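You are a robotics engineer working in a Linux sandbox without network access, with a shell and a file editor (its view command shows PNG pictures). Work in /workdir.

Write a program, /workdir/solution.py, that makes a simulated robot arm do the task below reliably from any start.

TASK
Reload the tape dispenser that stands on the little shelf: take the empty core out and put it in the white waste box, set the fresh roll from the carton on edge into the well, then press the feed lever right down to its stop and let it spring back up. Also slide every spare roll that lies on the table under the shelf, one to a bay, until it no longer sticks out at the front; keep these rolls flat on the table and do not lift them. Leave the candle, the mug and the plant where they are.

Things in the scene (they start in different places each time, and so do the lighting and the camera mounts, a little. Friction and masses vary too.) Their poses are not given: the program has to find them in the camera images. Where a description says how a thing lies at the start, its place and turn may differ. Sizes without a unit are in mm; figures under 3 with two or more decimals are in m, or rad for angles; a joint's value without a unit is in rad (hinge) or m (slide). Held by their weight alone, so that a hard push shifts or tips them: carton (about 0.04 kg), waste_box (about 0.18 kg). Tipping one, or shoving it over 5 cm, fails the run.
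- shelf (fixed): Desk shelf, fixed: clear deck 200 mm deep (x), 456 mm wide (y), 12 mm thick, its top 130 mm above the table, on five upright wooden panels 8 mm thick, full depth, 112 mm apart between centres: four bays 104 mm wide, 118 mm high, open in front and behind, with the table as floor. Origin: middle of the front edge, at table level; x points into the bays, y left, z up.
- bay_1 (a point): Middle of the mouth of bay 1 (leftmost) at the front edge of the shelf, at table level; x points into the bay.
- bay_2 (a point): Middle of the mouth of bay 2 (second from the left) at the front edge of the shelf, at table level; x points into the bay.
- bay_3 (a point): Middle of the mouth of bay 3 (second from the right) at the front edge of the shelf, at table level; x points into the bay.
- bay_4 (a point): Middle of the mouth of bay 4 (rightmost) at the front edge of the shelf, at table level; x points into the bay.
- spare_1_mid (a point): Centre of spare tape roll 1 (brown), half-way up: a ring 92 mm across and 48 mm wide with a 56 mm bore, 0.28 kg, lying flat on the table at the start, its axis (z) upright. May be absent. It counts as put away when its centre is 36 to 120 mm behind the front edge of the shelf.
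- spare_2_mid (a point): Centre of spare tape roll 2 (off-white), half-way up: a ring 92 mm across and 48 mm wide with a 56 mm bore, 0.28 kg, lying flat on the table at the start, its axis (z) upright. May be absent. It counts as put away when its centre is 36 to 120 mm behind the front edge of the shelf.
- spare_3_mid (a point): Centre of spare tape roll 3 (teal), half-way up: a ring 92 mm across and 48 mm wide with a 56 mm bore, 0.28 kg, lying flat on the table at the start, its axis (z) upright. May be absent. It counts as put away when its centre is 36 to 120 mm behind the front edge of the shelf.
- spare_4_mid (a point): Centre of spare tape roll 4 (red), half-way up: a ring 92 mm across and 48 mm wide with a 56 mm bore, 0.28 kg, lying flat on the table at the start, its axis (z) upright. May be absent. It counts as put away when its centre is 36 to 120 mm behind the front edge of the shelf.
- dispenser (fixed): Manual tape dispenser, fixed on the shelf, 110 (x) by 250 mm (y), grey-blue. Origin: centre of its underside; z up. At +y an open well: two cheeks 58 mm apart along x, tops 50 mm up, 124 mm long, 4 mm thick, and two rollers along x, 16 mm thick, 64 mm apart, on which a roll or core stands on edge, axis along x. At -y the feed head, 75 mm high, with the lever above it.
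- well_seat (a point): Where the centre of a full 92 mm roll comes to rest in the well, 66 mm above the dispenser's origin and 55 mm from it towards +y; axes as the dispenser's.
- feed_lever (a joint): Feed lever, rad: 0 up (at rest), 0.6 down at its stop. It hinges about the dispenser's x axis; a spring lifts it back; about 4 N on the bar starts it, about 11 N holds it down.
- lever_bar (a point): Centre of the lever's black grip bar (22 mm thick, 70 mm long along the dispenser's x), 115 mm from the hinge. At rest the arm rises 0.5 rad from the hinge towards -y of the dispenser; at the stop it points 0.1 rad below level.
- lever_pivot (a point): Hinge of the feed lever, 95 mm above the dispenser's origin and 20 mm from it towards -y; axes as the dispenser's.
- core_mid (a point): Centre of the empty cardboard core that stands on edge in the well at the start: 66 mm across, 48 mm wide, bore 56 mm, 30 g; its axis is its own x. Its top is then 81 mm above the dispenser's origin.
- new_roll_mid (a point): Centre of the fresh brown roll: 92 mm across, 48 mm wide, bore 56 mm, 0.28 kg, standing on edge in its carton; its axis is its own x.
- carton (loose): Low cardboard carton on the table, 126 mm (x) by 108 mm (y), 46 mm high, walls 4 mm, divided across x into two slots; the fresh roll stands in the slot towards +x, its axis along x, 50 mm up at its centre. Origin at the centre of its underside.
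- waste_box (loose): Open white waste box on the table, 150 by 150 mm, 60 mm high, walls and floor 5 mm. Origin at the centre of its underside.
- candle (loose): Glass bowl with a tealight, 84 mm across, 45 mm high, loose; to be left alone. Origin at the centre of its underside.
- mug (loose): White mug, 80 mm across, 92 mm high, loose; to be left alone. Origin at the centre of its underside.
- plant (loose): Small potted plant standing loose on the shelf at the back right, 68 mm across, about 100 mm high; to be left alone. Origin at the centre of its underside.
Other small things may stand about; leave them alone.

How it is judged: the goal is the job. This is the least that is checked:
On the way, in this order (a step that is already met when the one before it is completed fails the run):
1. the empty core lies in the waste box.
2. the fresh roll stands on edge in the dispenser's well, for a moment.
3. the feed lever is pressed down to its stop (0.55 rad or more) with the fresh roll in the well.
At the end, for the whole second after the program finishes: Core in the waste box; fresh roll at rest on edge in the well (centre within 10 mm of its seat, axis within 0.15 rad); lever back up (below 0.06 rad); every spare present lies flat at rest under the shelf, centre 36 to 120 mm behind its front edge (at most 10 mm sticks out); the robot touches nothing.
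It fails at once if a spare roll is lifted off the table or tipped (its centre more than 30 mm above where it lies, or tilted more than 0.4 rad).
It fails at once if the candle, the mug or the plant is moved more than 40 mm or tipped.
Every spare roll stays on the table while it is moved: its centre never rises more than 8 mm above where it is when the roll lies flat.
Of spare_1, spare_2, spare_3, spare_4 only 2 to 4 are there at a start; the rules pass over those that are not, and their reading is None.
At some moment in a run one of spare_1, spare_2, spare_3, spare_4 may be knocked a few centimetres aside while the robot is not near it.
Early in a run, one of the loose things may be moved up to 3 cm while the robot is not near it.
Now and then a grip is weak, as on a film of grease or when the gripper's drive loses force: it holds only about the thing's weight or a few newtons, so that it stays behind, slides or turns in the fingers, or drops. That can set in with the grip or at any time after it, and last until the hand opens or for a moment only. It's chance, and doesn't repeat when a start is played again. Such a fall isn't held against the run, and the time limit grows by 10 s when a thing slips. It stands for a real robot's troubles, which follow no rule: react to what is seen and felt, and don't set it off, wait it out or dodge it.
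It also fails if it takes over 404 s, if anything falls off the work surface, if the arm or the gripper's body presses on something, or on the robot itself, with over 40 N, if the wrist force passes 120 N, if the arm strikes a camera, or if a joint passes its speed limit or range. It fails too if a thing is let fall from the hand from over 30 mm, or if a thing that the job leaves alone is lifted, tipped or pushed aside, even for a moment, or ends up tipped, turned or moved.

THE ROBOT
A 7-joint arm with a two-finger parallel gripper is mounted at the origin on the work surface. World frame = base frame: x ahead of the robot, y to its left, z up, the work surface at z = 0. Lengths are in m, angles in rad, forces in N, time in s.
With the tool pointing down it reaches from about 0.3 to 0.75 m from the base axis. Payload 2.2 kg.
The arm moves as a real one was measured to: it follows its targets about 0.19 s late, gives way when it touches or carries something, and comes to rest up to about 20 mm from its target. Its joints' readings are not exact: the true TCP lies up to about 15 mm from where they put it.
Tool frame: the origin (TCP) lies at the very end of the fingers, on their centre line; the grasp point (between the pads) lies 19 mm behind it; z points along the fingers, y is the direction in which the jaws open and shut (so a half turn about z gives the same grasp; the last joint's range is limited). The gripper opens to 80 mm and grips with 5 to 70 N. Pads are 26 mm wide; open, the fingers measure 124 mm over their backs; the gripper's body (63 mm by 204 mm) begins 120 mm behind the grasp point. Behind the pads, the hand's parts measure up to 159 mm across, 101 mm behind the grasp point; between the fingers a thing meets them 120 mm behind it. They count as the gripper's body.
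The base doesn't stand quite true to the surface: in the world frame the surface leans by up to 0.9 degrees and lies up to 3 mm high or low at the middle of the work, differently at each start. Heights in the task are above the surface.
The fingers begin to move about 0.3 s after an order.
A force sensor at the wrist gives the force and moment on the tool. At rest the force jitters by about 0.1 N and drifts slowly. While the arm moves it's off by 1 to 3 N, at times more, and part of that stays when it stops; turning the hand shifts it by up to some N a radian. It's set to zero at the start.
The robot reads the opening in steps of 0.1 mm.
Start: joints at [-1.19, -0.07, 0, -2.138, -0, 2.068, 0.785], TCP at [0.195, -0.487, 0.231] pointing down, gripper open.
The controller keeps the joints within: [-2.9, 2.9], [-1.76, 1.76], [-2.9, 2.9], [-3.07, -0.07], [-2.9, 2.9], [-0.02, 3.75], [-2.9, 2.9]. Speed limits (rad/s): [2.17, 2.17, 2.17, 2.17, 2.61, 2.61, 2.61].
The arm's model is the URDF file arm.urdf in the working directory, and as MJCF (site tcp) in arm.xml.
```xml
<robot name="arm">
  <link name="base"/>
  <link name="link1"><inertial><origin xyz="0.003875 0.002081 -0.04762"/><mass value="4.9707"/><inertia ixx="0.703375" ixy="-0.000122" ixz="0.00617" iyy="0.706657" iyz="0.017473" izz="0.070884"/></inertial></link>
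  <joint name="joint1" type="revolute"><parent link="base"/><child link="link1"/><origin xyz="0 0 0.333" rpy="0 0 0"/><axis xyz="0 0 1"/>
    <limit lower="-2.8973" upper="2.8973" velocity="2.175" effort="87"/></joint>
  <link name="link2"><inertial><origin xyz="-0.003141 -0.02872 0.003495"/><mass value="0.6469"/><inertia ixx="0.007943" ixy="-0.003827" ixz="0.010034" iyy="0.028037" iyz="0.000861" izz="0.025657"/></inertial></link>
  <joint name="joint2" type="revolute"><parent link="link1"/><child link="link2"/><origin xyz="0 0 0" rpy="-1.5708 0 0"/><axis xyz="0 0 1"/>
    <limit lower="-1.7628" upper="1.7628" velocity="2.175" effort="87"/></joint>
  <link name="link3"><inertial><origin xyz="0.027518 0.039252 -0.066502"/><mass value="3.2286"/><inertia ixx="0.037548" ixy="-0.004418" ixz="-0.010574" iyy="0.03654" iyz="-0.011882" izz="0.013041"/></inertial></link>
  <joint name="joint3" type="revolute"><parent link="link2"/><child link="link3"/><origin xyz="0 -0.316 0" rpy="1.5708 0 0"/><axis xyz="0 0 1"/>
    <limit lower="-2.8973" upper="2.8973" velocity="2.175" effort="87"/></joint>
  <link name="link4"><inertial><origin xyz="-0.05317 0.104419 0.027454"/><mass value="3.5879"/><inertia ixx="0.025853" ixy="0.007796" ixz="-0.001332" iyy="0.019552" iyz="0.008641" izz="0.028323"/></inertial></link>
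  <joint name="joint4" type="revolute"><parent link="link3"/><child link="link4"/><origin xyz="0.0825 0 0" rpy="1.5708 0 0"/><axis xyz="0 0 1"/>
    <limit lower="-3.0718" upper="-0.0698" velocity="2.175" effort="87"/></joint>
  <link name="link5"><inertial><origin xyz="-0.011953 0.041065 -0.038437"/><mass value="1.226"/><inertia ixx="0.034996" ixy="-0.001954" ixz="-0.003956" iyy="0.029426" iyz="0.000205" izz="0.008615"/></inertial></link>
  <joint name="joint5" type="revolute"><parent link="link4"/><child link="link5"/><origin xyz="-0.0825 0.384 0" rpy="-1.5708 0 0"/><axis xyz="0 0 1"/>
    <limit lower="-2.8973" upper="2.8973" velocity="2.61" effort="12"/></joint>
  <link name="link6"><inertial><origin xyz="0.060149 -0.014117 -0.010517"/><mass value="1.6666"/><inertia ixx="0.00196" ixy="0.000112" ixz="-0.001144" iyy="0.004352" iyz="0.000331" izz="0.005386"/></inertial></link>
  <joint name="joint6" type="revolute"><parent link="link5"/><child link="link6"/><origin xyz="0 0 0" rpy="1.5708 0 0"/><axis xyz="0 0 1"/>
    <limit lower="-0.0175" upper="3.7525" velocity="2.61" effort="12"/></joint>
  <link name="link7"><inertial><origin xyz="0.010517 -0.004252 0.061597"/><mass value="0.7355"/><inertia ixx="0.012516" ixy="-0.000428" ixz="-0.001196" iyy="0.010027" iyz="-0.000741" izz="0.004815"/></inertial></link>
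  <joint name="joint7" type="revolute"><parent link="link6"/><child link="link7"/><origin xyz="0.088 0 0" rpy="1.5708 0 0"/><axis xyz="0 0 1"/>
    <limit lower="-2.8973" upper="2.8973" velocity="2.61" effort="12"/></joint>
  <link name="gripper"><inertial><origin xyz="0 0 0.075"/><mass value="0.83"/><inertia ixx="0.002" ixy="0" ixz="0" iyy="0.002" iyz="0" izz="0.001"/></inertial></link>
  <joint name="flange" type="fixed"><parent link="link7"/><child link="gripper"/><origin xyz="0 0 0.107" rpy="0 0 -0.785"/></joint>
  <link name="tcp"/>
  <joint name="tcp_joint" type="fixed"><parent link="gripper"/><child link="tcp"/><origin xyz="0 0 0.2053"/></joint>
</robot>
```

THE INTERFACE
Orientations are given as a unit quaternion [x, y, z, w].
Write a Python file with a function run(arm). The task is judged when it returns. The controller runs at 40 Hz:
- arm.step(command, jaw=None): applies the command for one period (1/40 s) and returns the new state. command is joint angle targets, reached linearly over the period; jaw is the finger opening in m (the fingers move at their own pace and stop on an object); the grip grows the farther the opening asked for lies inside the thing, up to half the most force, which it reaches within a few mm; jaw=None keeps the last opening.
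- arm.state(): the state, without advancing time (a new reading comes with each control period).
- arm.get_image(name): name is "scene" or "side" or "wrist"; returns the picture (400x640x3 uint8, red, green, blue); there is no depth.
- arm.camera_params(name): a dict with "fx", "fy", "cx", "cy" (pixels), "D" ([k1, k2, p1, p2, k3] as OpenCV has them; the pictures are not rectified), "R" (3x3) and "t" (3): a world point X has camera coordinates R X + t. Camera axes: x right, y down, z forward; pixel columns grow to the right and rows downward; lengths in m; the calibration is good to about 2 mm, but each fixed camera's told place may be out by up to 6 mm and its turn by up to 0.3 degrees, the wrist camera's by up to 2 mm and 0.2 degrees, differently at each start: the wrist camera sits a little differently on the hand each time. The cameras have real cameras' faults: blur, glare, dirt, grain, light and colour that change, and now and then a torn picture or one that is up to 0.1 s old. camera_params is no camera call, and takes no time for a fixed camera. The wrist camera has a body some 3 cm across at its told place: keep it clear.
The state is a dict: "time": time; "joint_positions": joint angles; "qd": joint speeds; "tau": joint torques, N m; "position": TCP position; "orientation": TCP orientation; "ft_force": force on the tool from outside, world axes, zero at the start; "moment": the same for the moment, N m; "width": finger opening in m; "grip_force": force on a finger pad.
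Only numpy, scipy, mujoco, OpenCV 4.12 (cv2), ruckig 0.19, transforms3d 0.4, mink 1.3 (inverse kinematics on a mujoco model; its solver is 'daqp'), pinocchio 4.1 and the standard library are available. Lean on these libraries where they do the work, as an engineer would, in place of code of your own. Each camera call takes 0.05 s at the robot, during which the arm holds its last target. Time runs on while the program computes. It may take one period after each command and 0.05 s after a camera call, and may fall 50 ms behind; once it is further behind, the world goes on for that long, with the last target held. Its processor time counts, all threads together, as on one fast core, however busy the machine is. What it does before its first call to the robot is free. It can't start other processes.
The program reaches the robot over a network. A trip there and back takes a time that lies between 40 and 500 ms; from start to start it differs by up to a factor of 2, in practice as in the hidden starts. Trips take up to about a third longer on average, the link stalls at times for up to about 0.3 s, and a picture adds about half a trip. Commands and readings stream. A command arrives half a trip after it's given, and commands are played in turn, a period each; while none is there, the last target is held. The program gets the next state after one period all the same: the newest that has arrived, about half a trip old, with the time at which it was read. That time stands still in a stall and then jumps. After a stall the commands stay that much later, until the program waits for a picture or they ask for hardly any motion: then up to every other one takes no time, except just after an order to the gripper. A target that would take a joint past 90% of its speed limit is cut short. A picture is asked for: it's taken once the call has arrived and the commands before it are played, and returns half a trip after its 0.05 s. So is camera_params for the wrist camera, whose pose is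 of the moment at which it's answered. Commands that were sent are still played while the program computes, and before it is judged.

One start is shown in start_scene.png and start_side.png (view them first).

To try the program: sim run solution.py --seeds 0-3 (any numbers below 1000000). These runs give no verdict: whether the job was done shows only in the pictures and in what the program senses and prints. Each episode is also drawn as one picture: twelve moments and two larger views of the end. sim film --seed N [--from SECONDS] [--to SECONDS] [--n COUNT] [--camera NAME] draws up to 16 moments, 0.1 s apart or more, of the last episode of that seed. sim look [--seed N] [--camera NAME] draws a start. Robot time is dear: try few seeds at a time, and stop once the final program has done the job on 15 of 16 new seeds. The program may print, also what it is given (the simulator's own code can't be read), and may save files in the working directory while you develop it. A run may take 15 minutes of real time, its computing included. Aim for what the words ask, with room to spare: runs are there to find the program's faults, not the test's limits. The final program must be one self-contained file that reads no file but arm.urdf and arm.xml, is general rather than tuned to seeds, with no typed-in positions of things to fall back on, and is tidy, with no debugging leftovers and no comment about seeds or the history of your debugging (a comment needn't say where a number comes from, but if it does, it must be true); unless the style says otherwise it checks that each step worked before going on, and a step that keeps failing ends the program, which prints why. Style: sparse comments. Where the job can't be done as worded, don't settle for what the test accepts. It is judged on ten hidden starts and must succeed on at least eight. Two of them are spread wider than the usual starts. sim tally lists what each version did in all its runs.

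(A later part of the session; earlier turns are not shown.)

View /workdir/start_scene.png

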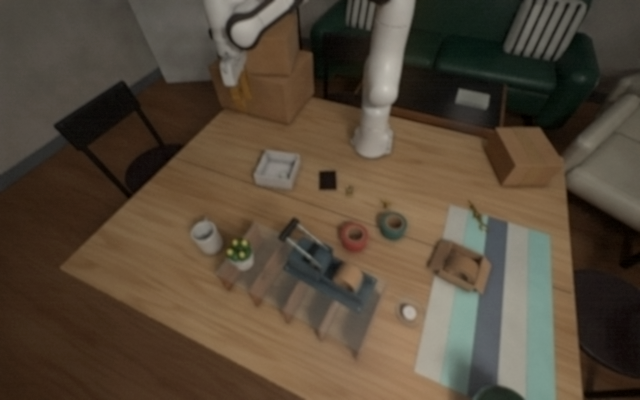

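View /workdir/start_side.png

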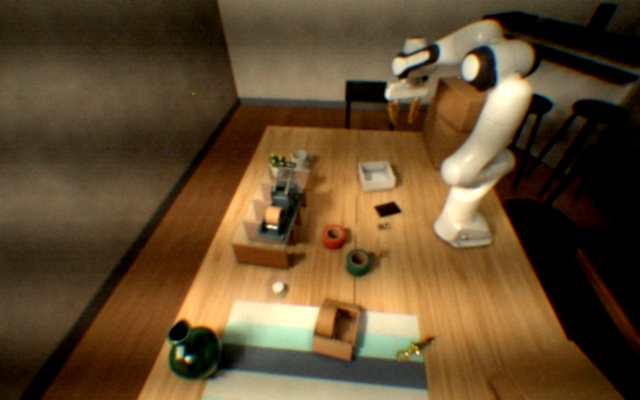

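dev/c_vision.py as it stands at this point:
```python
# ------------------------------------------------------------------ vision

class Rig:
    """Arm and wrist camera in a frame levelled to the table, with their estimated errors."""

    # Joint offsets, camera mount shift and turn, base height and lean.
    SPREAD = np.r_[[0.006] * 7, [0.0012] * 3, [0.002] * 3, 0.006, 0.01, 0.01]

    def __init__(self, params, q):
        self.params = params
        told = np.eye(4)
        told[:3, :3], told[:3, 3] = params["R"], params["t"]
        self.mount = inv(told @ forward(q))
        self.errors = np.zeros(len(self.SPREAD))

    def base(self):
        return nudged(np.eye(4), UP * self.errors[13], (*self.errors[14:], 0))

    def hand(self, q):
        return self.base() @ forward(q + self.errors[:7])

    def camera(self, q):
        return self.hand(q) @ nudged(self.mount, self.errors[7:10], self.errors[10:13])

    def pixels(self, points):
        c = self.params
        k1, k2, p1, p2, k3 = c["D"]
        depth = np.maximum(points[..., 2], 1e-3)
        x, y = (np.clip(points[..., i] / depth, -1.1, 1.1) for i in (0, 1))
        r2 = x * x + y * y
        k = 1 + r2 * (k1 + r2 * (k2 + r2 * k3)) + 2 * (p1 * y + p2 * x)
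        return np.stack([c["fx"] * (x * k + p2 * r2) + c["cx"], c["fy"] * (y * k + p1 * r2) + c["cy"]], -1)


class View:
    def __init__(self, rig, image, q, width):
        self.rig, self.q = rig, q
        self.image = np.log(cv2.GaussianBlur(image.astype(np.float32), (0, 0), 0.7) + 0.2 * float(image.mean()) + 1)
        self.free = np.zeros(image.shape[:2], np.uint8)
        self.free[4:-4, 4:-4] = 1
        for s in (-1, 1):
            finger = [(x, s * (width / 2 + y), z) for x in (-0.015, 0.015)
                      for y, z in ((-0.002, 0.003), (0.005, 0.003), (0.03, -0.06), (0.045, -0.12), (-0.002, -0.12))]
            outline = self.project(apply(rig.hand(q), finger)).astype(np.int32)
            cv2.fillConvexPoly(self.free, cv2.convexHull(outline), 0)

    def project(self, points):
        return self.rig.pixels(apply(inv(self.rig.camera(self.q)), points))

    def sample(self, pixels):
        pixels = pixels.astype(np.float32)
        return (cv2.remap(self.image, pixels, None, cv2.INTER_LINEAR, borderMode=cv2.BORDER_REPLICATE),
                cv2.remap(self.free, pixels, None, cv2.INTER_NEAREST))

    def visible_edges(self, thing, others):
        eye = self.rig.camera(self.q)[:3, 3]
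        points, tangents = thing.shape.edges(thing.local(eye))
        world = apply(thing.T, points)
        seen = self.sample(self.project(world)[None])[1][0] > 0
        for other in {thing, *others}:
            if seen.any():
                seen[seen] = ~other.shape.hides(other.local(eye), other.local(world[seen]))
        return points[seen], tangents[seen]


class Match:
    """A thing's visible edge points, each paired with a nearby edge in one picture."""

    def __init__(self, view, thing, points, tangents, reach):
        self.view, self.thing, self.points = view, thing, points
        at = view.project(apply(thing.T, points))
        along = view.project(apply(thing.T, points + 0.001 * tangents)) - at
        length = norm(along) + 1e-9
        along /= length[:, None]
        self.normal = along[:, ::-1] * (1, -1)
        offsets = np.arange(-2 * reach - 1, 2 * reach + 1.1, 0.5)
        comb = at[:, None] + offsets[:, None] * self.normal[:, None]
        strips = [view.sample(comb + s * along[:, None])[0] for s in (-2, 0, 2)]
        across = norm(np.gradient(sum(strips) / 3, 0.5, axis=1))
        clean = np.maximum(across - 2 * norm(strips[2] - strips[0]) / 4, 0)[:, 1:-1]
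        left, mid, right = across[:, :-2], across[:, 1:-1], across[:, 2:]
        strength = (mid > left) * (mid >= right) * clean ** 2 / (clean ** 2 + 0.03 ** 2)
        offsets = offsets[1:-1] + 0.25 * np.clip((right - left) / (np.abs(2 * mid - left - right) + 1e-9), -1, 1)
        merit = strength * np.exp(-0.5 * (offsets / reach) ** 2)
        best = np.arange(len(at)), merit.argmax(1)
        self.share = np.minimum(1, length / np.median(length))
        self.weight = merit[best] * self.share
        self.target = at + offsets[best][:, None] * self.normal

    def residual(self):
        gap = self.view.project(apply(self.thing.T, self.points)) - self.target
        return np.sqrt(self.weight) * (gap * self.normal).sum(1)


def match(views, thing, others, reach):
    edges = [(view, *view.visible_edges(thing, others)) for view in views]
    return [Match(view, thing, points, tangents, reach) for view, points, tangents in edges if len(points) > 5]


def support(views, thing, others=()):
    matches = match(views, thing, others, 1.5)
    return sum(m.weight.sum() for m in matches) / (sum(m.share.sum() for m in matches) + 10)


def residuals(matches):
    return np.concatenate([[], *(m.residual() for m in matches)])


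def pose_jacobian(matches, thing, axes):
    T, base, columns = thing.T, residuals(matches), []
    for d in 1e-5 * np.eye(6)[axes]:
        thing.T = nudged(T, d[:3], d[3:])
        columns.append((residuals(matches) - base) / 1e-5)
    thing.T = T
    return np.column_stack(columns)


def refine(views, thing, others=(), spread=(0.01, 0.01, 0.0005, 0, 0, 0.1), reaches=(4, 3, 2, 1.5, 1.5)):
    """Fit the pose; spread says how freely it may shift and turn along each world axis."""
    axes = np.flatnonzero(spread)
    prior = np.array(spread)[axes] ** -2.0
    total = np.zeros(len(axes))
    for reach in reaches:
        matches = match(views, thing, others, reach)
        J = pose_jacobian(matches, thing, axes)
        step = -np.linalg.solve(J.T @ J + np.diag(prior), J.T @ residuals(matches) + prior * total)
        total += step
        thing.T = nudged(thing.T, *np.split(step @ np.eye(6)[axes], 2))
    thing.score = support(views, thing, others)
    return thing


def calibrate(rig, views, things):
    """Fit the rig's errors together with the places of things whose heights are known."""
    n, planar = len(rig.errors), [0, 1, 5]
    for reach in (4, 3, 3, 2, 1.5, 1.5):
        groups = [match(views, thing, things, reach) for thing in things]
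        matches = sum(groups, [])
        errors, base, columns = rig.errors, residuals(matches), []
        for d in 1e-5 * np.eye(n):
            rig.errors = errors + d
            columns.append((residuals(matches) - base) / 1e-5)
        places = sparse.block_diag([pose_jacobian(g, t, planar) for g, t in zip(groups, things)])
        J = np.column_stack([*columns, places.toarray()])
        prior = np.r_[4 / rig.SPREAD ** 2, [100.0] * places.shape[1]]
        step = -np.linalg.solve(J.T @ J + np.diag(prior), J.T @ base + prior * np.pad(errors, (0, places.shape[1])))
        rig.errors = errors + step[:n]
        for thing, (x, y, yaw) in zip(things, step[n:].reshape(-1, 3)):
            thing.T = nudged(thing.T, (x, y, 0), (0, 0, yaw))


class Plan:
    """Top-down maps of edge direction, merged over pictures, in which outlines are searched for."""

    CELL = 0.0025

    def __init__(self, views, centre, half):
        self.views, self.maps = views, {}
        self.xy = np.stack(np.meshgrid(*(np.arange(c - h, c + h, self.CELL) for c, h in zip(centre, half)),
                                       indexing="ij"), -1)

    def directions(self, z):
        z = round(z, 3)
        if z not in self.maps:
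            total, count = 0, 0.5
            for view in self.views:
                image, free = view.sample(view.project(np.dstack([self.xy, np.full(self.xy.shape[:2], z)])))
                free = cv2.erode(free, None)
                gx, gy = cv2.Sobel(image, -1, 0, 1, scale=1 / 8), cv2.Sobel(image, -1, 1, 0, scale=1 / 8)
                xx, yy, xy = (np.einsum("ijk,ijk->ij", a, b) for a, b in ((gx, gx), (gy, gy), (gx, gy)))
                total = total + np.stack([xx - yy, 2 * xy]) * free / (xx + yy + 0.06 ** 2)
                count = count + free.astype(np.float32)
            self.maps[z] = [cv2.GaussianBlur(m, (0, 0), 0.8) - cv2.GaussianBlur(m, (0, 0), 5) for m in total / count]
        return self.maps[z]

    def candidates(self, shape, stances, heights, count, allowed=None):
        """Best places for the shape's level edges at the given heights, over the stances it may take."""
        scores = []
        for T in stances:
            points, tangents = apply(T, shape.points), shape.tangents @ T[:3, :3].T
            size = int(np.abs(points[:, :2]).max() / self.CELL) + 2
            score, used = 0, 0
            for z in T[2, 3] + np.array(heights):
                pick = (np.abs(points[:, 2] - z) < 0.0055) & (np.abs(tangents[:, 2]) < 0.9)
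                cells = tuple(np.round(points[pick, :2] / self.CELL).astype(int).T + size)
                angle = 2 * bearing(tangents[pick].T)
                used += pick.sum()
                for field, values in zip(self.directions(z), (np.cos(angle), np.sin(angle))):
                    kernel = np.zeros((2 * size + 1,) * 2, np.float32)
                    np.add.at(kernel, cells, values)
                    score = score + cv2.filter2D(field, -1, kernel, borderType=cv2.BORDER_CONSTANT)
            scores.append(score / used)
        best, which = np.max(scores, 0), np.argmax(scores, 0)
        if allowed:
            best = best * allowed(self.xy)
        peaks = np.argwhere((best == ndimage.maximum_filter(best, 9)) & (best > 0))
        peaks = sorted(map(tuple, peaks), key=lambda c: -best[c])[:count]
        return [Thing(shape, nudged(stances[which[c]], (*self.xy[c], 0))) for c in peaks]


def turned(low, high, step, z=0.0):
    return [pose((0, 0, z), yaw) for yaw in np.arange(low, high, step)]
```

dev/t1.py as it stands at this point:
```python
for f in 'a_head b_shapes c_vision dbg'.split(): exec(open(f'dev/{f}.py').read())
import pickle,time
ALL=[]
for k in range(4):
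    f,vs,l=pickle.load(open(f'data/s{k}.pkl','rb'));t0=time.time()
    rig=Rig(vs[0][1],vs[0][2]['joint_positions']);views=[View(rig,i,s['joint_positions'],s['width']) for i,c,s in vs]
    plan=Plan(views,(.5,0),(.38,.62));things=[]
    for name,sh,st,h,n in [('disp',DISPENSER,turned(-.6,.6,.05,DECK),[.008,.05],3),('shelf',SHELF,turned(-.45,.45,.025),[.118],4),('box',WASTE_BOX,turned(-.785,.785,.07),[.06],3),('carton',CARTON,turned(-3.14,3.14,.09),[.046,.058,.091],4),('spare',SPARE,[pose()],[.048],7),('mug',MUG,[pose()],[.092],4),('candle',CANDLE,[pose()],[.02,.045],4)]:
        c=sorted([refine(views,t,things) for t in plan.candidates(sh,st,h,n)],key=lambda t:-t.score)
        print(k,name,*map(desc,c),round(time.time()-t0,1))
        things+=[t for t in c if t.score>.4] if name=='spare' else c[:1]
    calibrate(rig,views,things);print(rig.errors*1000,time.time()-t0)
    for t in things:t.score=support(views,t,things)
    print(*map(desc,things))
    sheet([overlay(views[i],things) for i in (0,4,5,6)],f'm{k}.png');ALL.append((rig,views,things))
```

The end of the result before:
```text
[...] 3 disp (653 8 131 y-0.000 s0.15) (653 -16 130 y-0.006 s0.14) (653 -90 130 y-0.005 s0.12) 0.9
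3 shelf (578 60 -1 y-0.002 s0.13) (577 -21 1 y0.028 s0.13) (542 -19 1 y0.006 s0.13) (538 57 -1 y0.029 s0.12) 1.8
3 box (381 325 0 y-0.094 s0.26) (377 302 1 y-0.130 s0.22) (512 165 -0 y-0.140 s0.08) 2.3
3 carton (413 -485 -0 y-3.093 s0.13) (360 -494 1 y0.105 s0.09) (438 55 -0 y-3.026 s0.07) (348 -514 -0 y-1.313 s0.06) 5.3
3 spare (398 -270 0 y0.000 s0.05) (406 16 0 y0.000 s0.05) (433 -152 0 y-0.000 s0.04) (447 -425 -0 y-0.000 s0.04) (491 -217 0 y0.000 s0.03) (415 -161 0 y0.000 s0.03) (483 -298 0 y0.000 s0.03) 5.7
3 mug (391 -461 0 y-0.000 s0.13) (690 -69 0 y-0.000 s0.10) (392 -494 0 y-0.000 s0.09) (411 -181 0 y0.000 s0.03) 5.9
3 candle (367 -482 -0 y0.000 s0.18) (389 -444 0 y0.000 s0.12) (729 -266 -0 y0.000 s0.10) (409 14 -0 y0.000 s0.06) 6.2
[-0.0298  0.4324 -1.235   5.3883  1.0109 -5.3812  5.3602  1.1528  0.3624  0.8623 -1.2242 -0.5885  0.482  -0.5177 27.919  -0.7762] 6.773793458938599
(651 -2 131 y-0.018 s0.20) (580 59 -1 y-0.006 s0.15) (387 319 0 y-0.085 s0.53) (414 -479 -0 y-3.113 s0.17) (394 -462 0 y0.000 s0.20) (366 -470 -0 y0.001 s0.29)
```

```bash
cd /workdir; export OPENBLAS_NUM_THREADS=1; sed -i 's/np.stack(\[xx - yy, 2 \* xy\])/np.stack([yy - xx, -2 * xy])/' dev/c_vision.py; python dev/t1.py
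```

View /workdir/m3.png

```text
0 disp (652 19 132 y-0.009 s0.34) (654 39 132 y-0.003 s0.29) (674 -389 130 y0.257 s0.17) 1.1
0 shelf (583 -40 1 y-0.053 s0.26) (588 73 -0 y-0.061 s0.23) (595 186 0 y-0.070 s0.22) (619 70 -0 y-0.048 s0.17) 2.1
0 box (393 -434 -1 y-0.019 s0.45) (501 262 -2 y-0.445 s0.25) (357 -432 -0 y-0.030 s0.20) 2.7
0 carton (498 291 1 y-0.466 s0.37) (483 261 3 y-0.512 s0.26) (447 316 -2 y-0.502 s0.20) (404 -423 1 y3.118 s0.12) 6.5
0 spare (409 -193 -0 y-0.000 s0.50) (437 -10 0 y-0.000 s0.47) (443 130 2 y0.000 s0.43) (691 -405 -0 y-0.000 s0.25) (692 -387 0 y-0.000 s0.19) (682 -359 -0 y-0.000 s0.18) (666 -360 -0 y-0.000 s0.18) 6.9
0 mug (685 -388 0 y-0.000 s0.46) (422 -187 -0 y0.000 s0.27) (665 -336 0 y-0.000 s0.19) (450 113 -1 y-0.000 s0.18) 7.2
0 candle (445 123 -0 y-0.000 s0.48) (695 -418 0 y0.000 s0.00) (408 -195 0 y0.000 s0.00) (433 -13 0 y0.000 s0.00) 7.5
[ 0.0076  1.1196  6.016  -7.133   6.4586  0.644  12.4068 -1.1608 -1.7886 -0.5379 -3.0143  0.2361  1.7738 -1.3164 -2.061   3.4484] 8.617464065551758
(645 26 132 y-0.014 s0.48) (577 -36 1 y-0.069 s0.43) (388 -422 -1 y-0.028 s0.54) (492 293 1 y-0.490 s0.46) (407 -185 -0 y-0.000 s0.71) (433 -3 0 y0.001 s0.63) (436 136 2 y0.001 s0.64) (676 -376 0 y-0.001 s0.54) (433 131 -0 y-0.000 s0.56)
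1 disp (617 10 130 y0.051 s0.42) (622 -28 132 y0.048 s0.31) (617 35 130 y0.099 s0.29) 1.1
1 shelf (565 -31 -1 y0.072 s0.36) (558 81 -1 y0.073 s0.31) (544 79 -1 y0.075 s0.29) (601 84 0 y0.067 s0.26) 2.2
1 box (348 274 -2 y-0.094 s0.54) (284 281 -2 y-0.103 s0.32) (205 291 1 y-0.070 s0.29) 2.8
1 carton (448 -293 -3 y0.086 s0.46) (451 -323 -4 y0.085 s0.32) (448 -259 -2 y0.026 s0.31) (396 -295 -2 y0.006 s0.28) 6.4
1 spare (490 11 -1 y-0.000 s0.47) (405 -151 -1 y-0.000 s0.44) (634 -407 0 y-0.000 s0.25) (480 -279 -1 y0.000 s0.23) (384 297 -0 y0.000 s0.16) (384 228 0 y0.000 s0.14) (393 316 -0 y0.000 s0.13) 6.9
1 mug (629 -386 1 y-0.000 s0.56) (386 267 -1 y-0.000 s0.19) (253 319 -0 y0.000 s0.17) (251 257 -0 y0.000 s0.10) 7.2
1 candle (635 -419 0 y-0.000 s0.56) (490 16 0 y0.000 s0.45) (655 356 -0 y0.000 s0.42) (392 308 0 y0.000 s0.20) 7.5
[ 0.0043  3.2108  3.1825 -2.4061  5.8734 -3.9118 13.9528  0.2078  1.0418  0.3177  0.9678 -0.2941  1.3362 -3.0846 -0.1207 -4.6695] 8.384353160858154
(612 12 130 y0.052 s0.58) (556 -31 -1 y0.075 s0.56) (344 278 -2 y-0.111 s0.67) (443 -285 -3 y0.073 s0.52) (485 15 -1 y0.002 s0.73) (400 -144 -1 y-0.001 s0.53) (620 -378 1 y-0.001 s0.69) (628 -408 0 y-0.000 s0.51)
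2 disp (584 -80 132 y-0.153 s0.37) (579 -116 133 y-0.157 s0.28) (589 -42 130 y-0.150 s0.25) 1.0
2 shelf (517 -132 2 y-0.048 s0.34) (522 -20 0 y-0.049 s0.25) (528 93 0 y-0.055 s0.23) (562 -22 2 y-0.053 s0.21) 1.9
2 box (400 -475 0 y-0.147 s0.60) (376 -471 1 y-0.149 s0.32) (405 -442 -1 y-0.159 s0.31) 2.5
2 carton (442 311 -3 y0.171 s0.38) (379 302 -1 y0.069 s0.24) (415 -463 1 y-0.161 s0.21) (390 -459 1 y2.981 s0.15) 5.8
2 spare (412 125 -1 y-0.000 s0.53) (440 -210 -0 y0.000 s0.52) (450 -83 -1 y-0.000 s0.46) (605 -496 -0 y0.000 s0.32) (414 281 -1 y-0.000 s0.17) (418 326 -1 y-0.000 s0.16) (605 -479 -0 y-0.000 s0.16) 6.2
2 mug (443 -202 -0 y0.000 s0.31) (417 129 -1 y-0.000 s0.24) (668 -365 0 y0.000 s0.19) (599 -430 -0 y-0.000 s0.16) 6.5
2 candle (431 -212 -0 y-0.000 s0.46) (552 452 0 y0.000 s0.36) (444 -209 0 y0.000 s0.27) (410 125 0 y0.000 s0.00) 6.8
[ 0.0059 -2.0057  3.2878 -4.0858  7.4504 -1.5153 10.5173 -0.3639 -0.1544 -0.2437  0.7423 -0.1434  1.2123  1.6516 -5.1669  3.8575] 7.778335332870483
(581 -74 132 y-0.166 s0.50) (515 -125 2 y-0.060 s0.43) (397 -466 0 y-0.153 s0.71) (441 317 -3 y0.152 s0.46) (408 132 -1 y0.002 s0.73) (436 -202 -0 y-0.000 s0.77) (448 -75 -1 y0.001 s0.59) (441 -194 -0 y0.000 s0.32) (431 -203 -0 y-0.000 s0.48)
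3 disp (615 -1 129 y-0.052 s0.39) (620 -36 131 y-0.001 s0.29) (619 -108 131 y-0.001 s0.25) 1.1
3 shelf (556 -39 2 y0.023 s0.35) (553 188 -1 y0.012 s0.28) (560 72 2 y0.029 s0.27) (599 -36 1 y0.008 s0.27) 2.2
3 box (390 316 -4 y-0.081 s0.56) (385 254 -0 y-0.070 s0.32) (400 -492 -3 y0.134 s0.32) 2.7
3 carton (384 -479 -3 y0.111 s0.40) (385 -504 -0 y0.095 s0.34) (396 294 1 y-0.066 s0.25) (321 -484 0 y-3.103 s0.24) 6.3
3 spare (453 -191 -1 y-0.000 s0.51) (428 114 -2 y-0.000 s0.51) (440 -12 -1 y-0.000 s0.49) (436 -303 -0 y-0.000 s0.45) (672 -388 -0 y0.000 s0.29) (409 -465 -0 y0.000 s0.22) (666 -373 -0 y0.000 s0.22) 6.7
3 mug (664 -365 -0 y-0.000 s0.49) (439 -285 0 y-0.000 s0.30) (464 -179 -0 y0.000 s0.27) (457 -193 -1 y0.000 s0.21) 7.0
3 candle (659 388 0 y0.000 s0.49) (435 -16 -0 y-0.000 s0.48) (447 -194 -0 y-0.000 s0.43) (674 -394 0 y-0.000 s0.00) 7.3
[-0.007   6.4323  4.8232 -3.5188  6.2813 -3.2035 12.591   0.7703 -0.5452 -0.1697  0.5257 -0.7007  1.4782  5.3386 -5.2351  6.1317] 8.484181642532349
(612 6 129 y-0.061 s0.57) (553 -34 2 y0.016 s0.49) (385 322 -4 y-0.094 s0.72) (380 -469 -3 y0.125 s0.50) (448 -182 -1 y-0.001 s0.80) (421 121 -2 y0.000 s0.66) (435 -4 -1 y0.001 s0.74) (430 -295 -0 y-0.001 s0.66) (656 -354 -0 y-0.000 s0.62) (654 389 0 y0.001 s0.53)
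```

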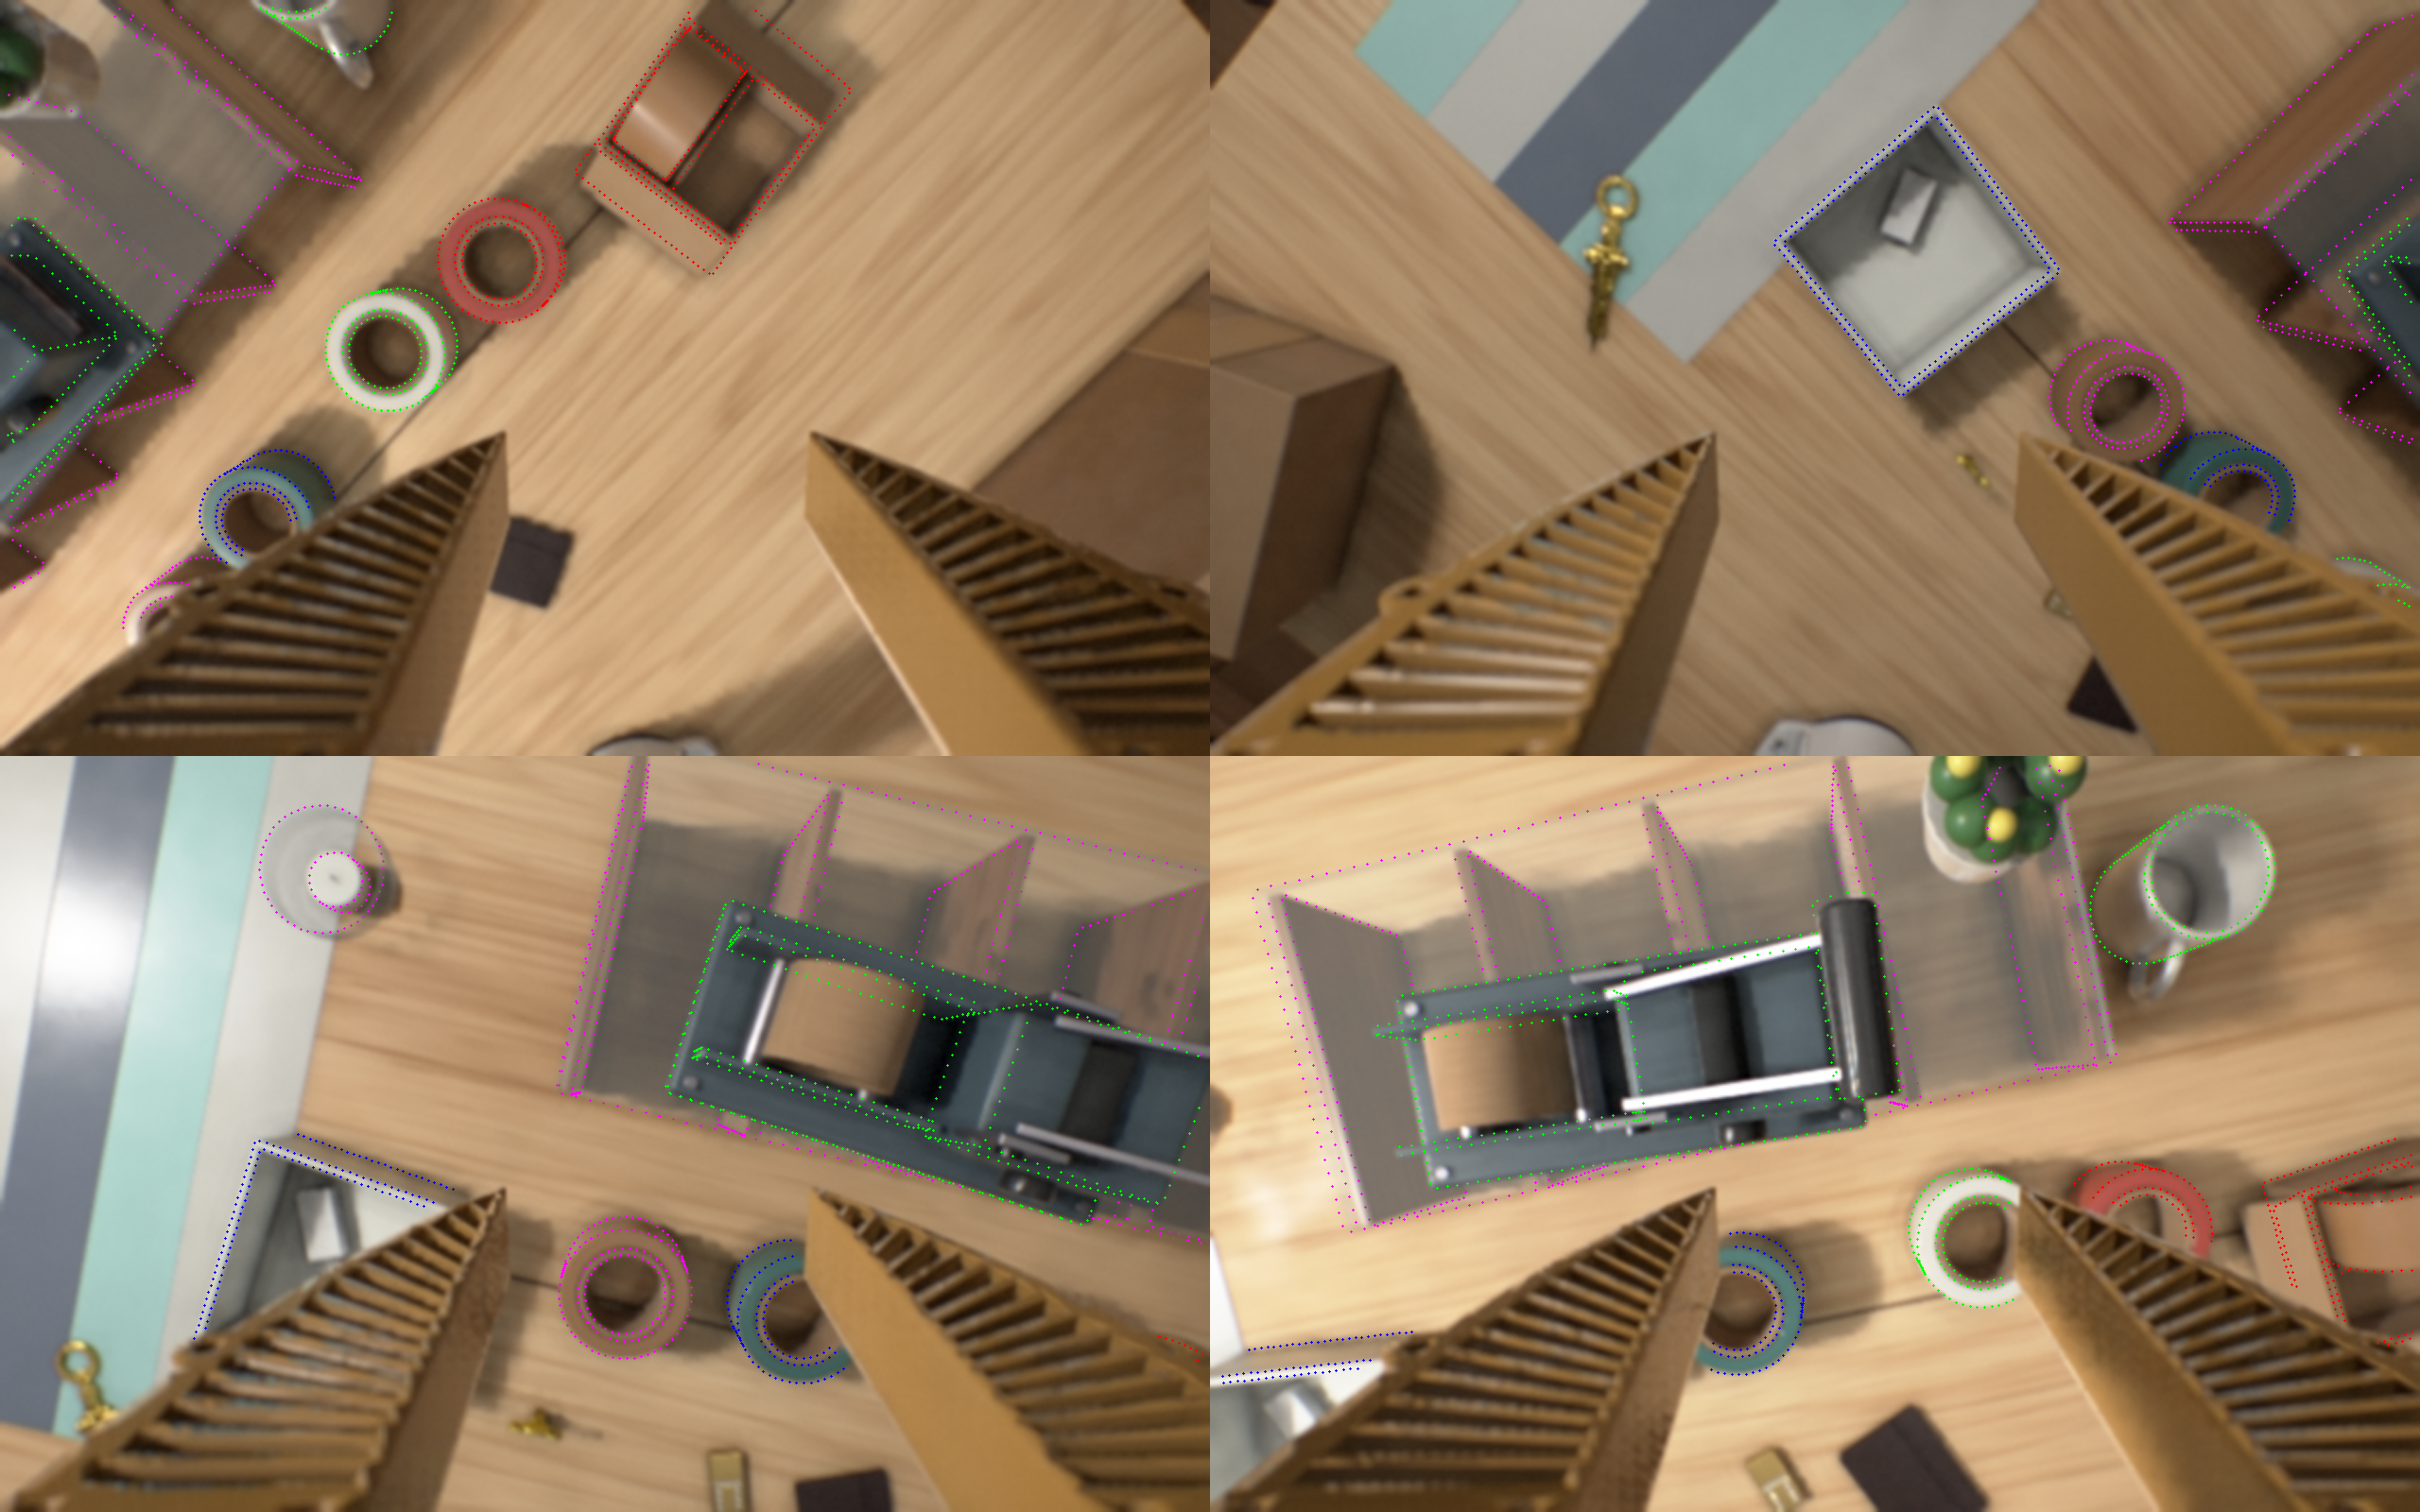

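```bash
cd /workdir; export OPENBLAS_NUM_THREADS=1; cat > dev/t2.py <<'E'
for f in 'a_head b_shapes c_vision dbg'.split(): exec(open(f'dev/{f}.py').read())
import pickle,time
init=[[(645,26,-.014),(577,-36,-.069),(388,-422,-.028),(492,293,-.49),(407,-185,0),(433,-3,0),(436,136,0)],
[(612,12,.052),(556,-31,.075),(344,278,-.111),(443,-285,.073),(485,15,0),(400,-144,0)],
[(581,-74,-.166),(515,-125,-.06),(397,-466,-.153),(441,317,.152),(408,132,0),(436,-202,0),(448,-75,0)],
[(612,6,-.061),(553,-34,.016),(385,322,-.094),(380,-469,.125),(448,-182,0),(421,121,0),(435,-4,0),(430,-295,0)]]
ALL=[];crops=[]
for k in range(4):
    f,vs,l=pickle.load(open(f'data/s{k}.pkl','rb'))
    rig=Rig(vs[0][1],vs[0][2]['joint_positions']);views=[View(rig,i,s['joint_positions'],s['width']) for i,c,s in vs]
    w=vs[0][2]['width']/2
    px=rig.pixels(apply(inv(rig.mount),[(x,s*w,0) for s in(-1,1) for x in(.013,-.013)]));print(px.ravel(),rig.mount[:3,3])
    im=np.mean([v[0] for v in vs],0).astype(np.uint8)[210:310,240:460,::-1];im=cv2.resize(im,None,fx=4,fy=4,interpolation=cv2.INTER_CUBIC)
    for u in px: cv2.circle(im,tuple(((u-(240,210)+.5)*4).astype(int).tolist()),2,(0,0,255),-1)
    crops.append(im)
    rig.errors[:7]=np.array([0,2,4,-4,6,-2,12])/1000
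    th=[Thing(s,pose((x/1e3,y/1e3,DECK*(s is DISPENSER)),a)) for s,(x,y,a) in zip([DISPENSER,SHELF,WASTE_BOX,CARTON]+[SPARE]*4,init[k])]
    th.append(Thing(CORE,th[0].T@pose(CORE_SEAT)))
    calibrate(rig,views,th);calibrate(rig,views,th);ALL.append((rig,views,th))
def disp(b,hx,h0,h1,c,ax,aw,ah,px,p0,p1,pz):
    s=Shape(6).box((-55,55),(-125,125),(0,b)).box((-hx,hx),(h0,h1),(b,75)).box((c,c+4),(-7,117),(b,50)).box((-c-4,-c),(-7,117),(b,50))
    o=np.array([0,np.sin(.5),np.cos(.5)])*ah
    for x in (ax,ax+aw,-ax,-ax-aw): s.line(o+(x,-20,95),o+(x,-108,143))
    for g in(-1,1): s.line((g*px,p0,pz),(g*px,p1,pz))
    return s.cylinder(lever_bar(0)*1000,0,11,70)
def cart(rx,fy,fz,fx,dz):
    shape = Shape().tray(63, 54, 46, 4).cylinder((rx, 0, 50), 0, 46, 48, [28])
    shape.line((-2, -50, dz), (-2, 50, dz))
    for s in (-1, 1): shape.line((fx, s * 54, 46), (fx, s * fy, fz), (-fx, s * fy, fz), (-fx, s * 54, 46))
    return shape
def sc(i,sh):
    for r,v,t in ALL:t[i].shape=sh
    return np.mean([support(v,t[i],[t[-1]]) for r,v,t in ALL])
P={0:[8,35,-110,-20,29,22,5,4,35,-35,-5,103],3:[30,82,58,63,46]}
for it in range(3):
  for i,fn in((0,disp),(3,cart)):
    p=P[i]
    for j in range(len(p)):
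        c=[p[j]+d for d in((-12,-8,-5,-3,0,3,5,8,12) if it==0 and p[j] not in(8,5) else(-3,-2,-1,0,1,2,3))]
        p[j]=max(c,key=lambda x:sc(i,fn(*p[:j],x,*p[j+1:])))
    print(p,sc(i,fn(*p)))
  for r,v,t in ALL:calibrate(r,v,t)
for r,v,t in ALL:
    print(r.errors*1000,t[0].local(t[-1].p));print([round(np.mean([support([w],x,t) for x in t if support([w],x,t)>.1]),2).item() for w in v])
sheet(crops,'m1.png')
sheet([overlay(ALL[k][1][i],ALL[k][2],3)[:750,a:a+1100] for k,i,a in[(0,5,820),(0,6,0),(2,6,500),(0,4,820)]],'m.png')
E
time python dev/t2.py
```

View /workdir/m.png

View /workdir/m1.png

```text
[268.557  227.4361 270.392  275.3985 429.3371 227.2521 425.9278 275.1143] [ 0.0713 -0.013  -0.1845]
[268.5605 227.4414 270.3965 275.4039 429.3439 227.2547 425.935  275.1173] [ 0.0713 -0.013  -0.1845]
[268.5813 227.4156 270.4153 275.3803 429.3728 227.236  425.9607 275.101 ] [ 0.0713 -0.013  -0.1845]
[268.5721 227.4263 270.4066 275.3877 429.3497 227.2433 425.9398 275.1048] [ 0.0713 -0.013  -0.1845]
[7, 38, -107, -17, 29, 22, 5, 7, 32, -35, -10, 103] 0.6143894127187691
[30, 87, 46, 58, 38] 0.5176451445137319
[7, 38, -108, -18, 29, 21, 5, 6, 32, -34, -10, 103] 0.6276087570851434
[30, 86, 43, 59, 38] 0.5220376643245445
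[7, 38, -108, -18, 29, 21, 5, 6, 32, -34, -10, 103] 0.6290571661529261
[30, 86, 40, 59, 38] 0.5257620837976306
[-0.0067  5.3068  4.3541 -5.4194  9.3529  0.1982 16.1089  0.2175  0.0644 -0.5974 -2.9048 -0.2343  1.7692  3.2542 -5.0356 10.5084] [-0.0004  0.055   0.048 ]
[0.49, 0.55, 0.56, 0.58, 0.49, 0.57, 0.54]
[-0.0029  6.6177  3.6053 -0.4935  6.6187 -4.7511 15.043   0.5244  0.7381  0.5679  1.1885 -0.4141  1.5063 -3.5524  0.1986 -7.6676] [0.0002 0.0553 0.048 ]
[0.59, 0.6, 0.61, 0.64, 0.65, 0.63, 0.52]
[-0.0047  8.2831 -1.7056 -4.6046  7.7567 -0.2001 14.6317  0.8272  0.4645 -0.619   1.1362 -0.5558  1.5037  6.4439 -6.0815  6.8397] [-0.0011  0.0553  0.048 ]
[0.56, 0.64, 0.61, 0.61, 0.43, 0.58, 0.57]
[-0.0095  6.3741  2.1928 -5.0979  7.0223 -0.7604 16.1417 -0.2832  0.9019 -1.0892  0.8177 -0.4061  1.6249 12.464  -5.88   20.1562] [0.0004 0.0547 0.048 ]
[0.64, 0.64, 0.64, 0.65, 0.55, 0.58, 0.62]

real	0m40.738s
user	0m40.283s
sys	0m0.275s
```

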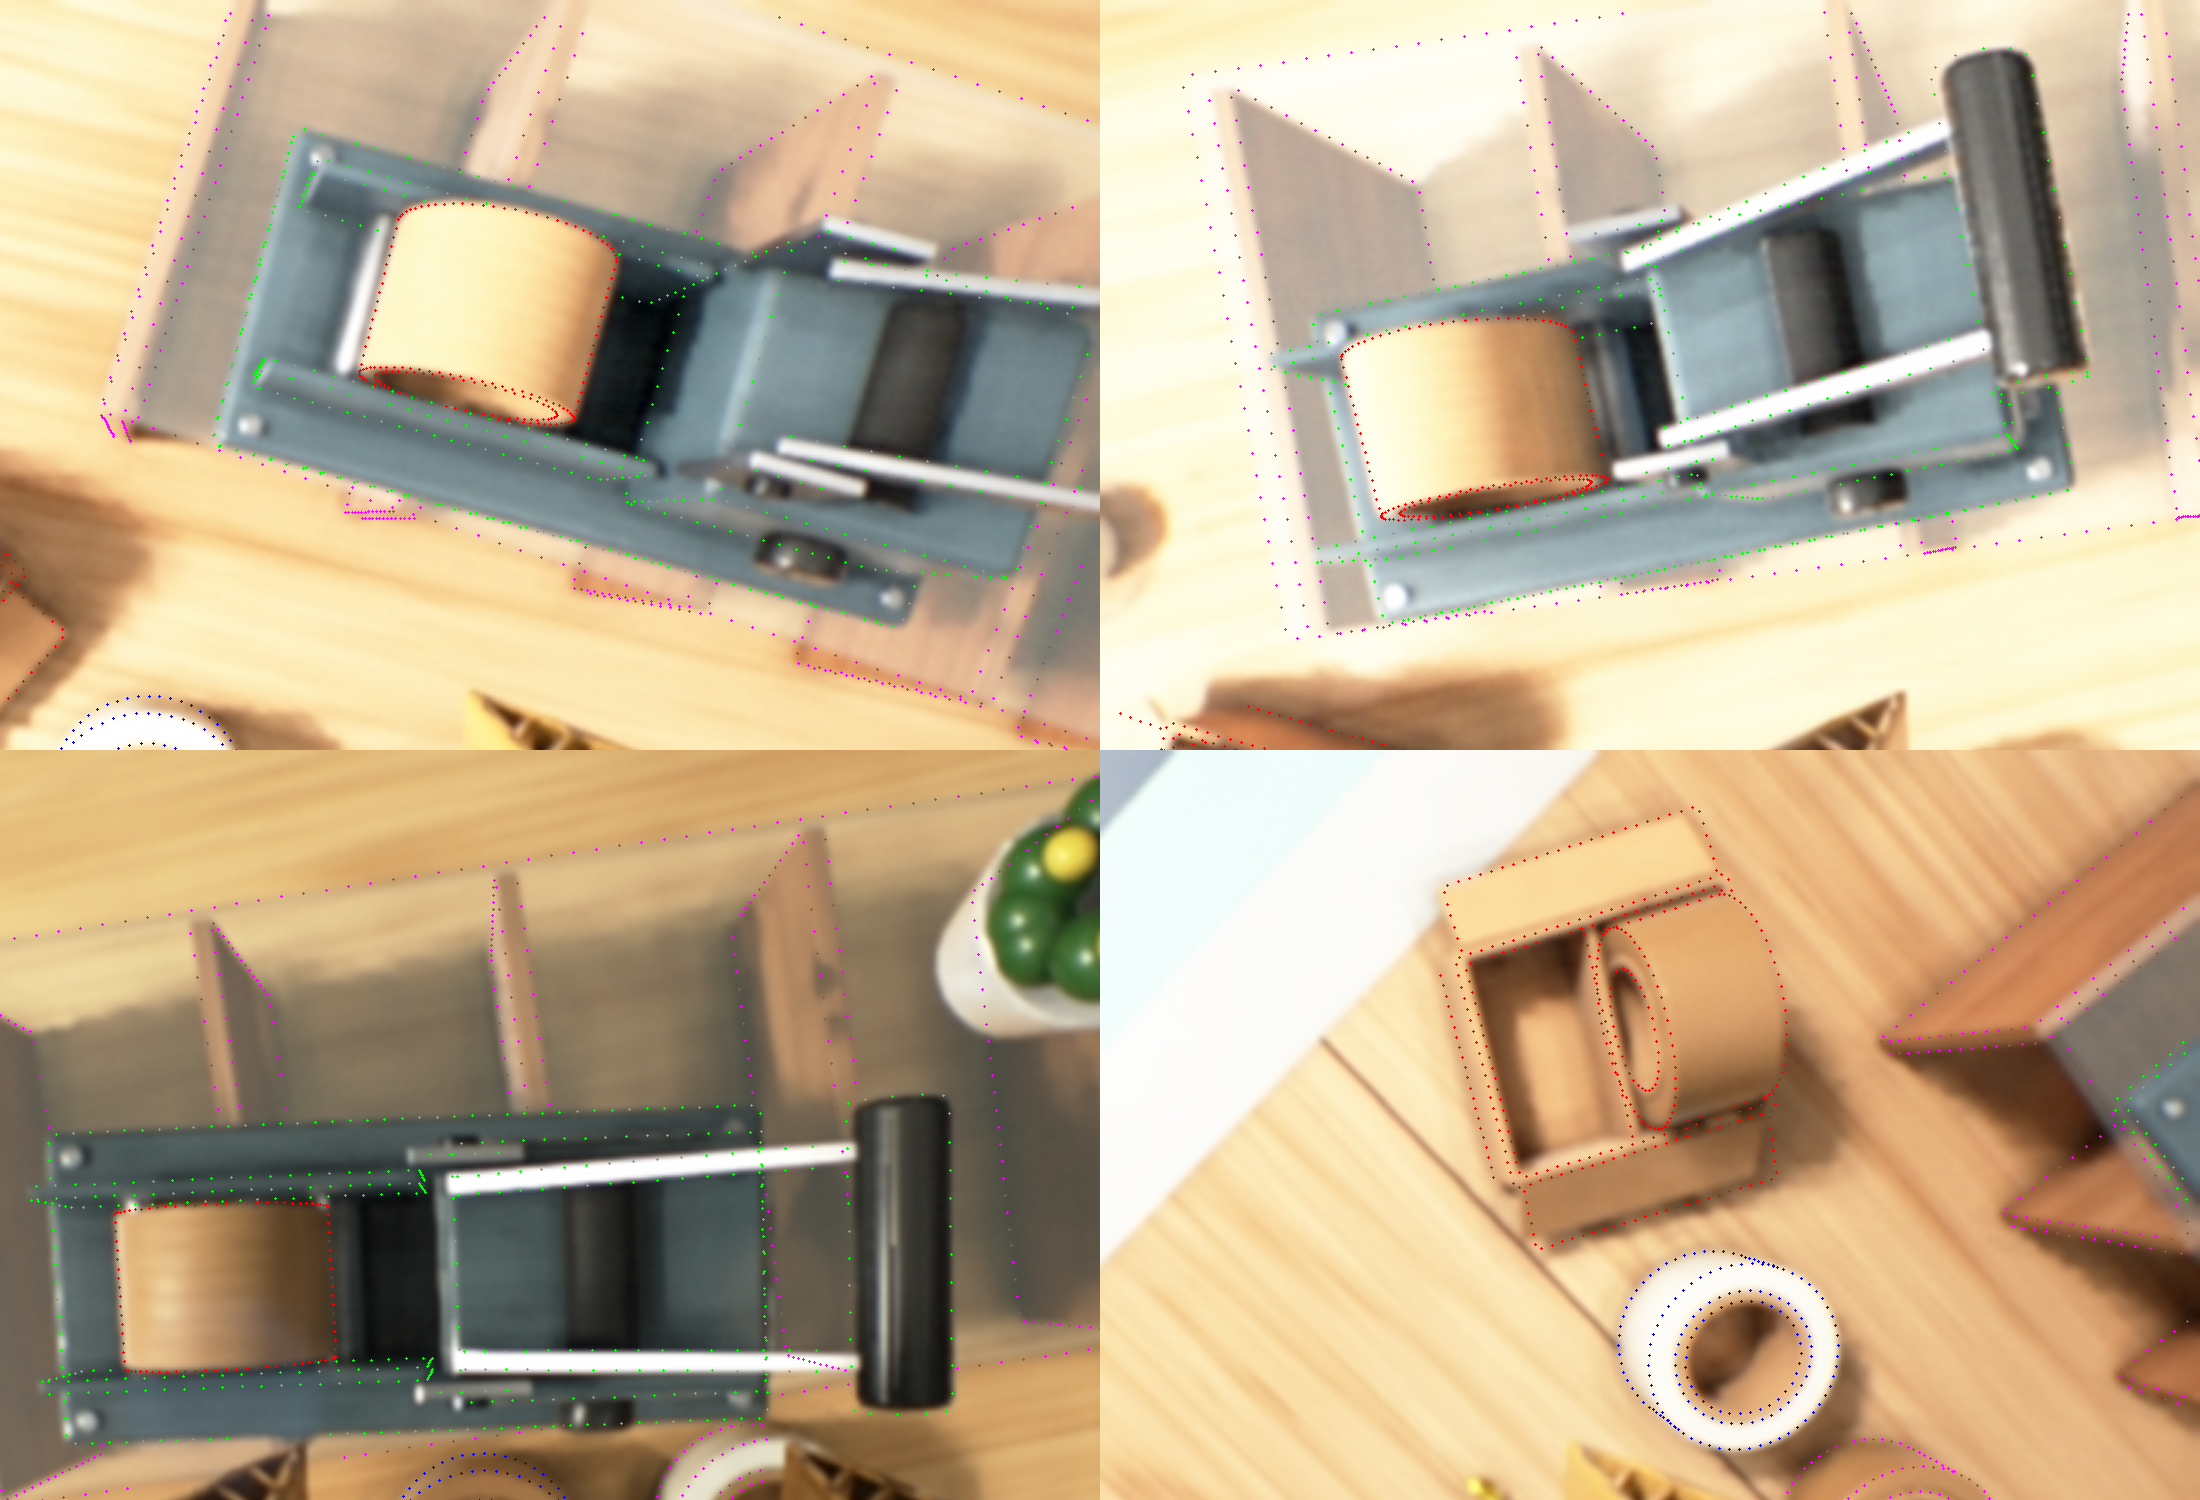

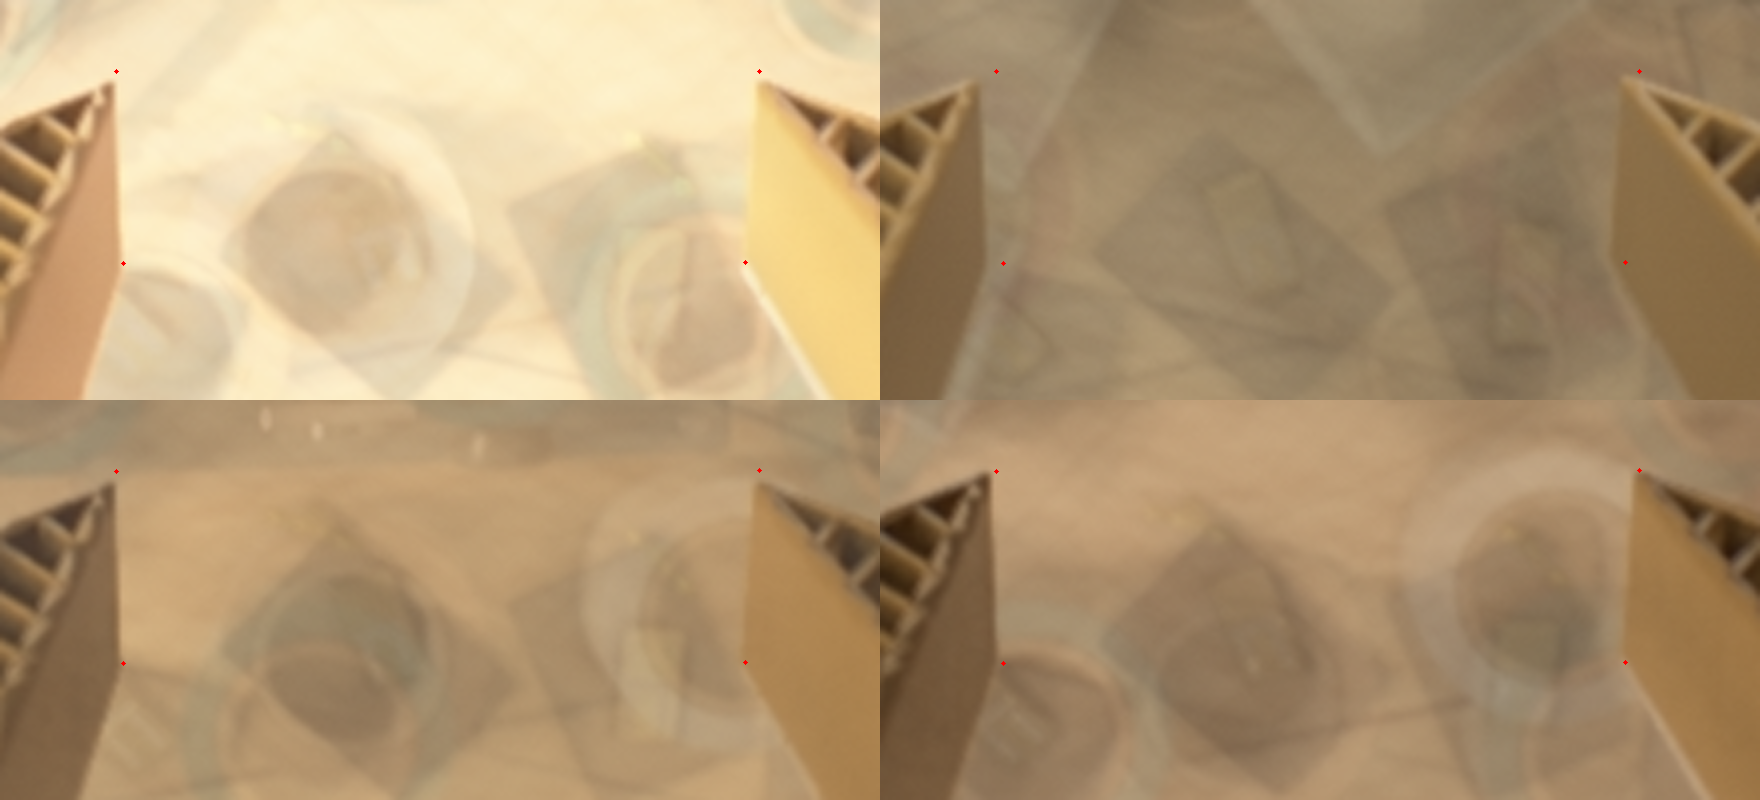

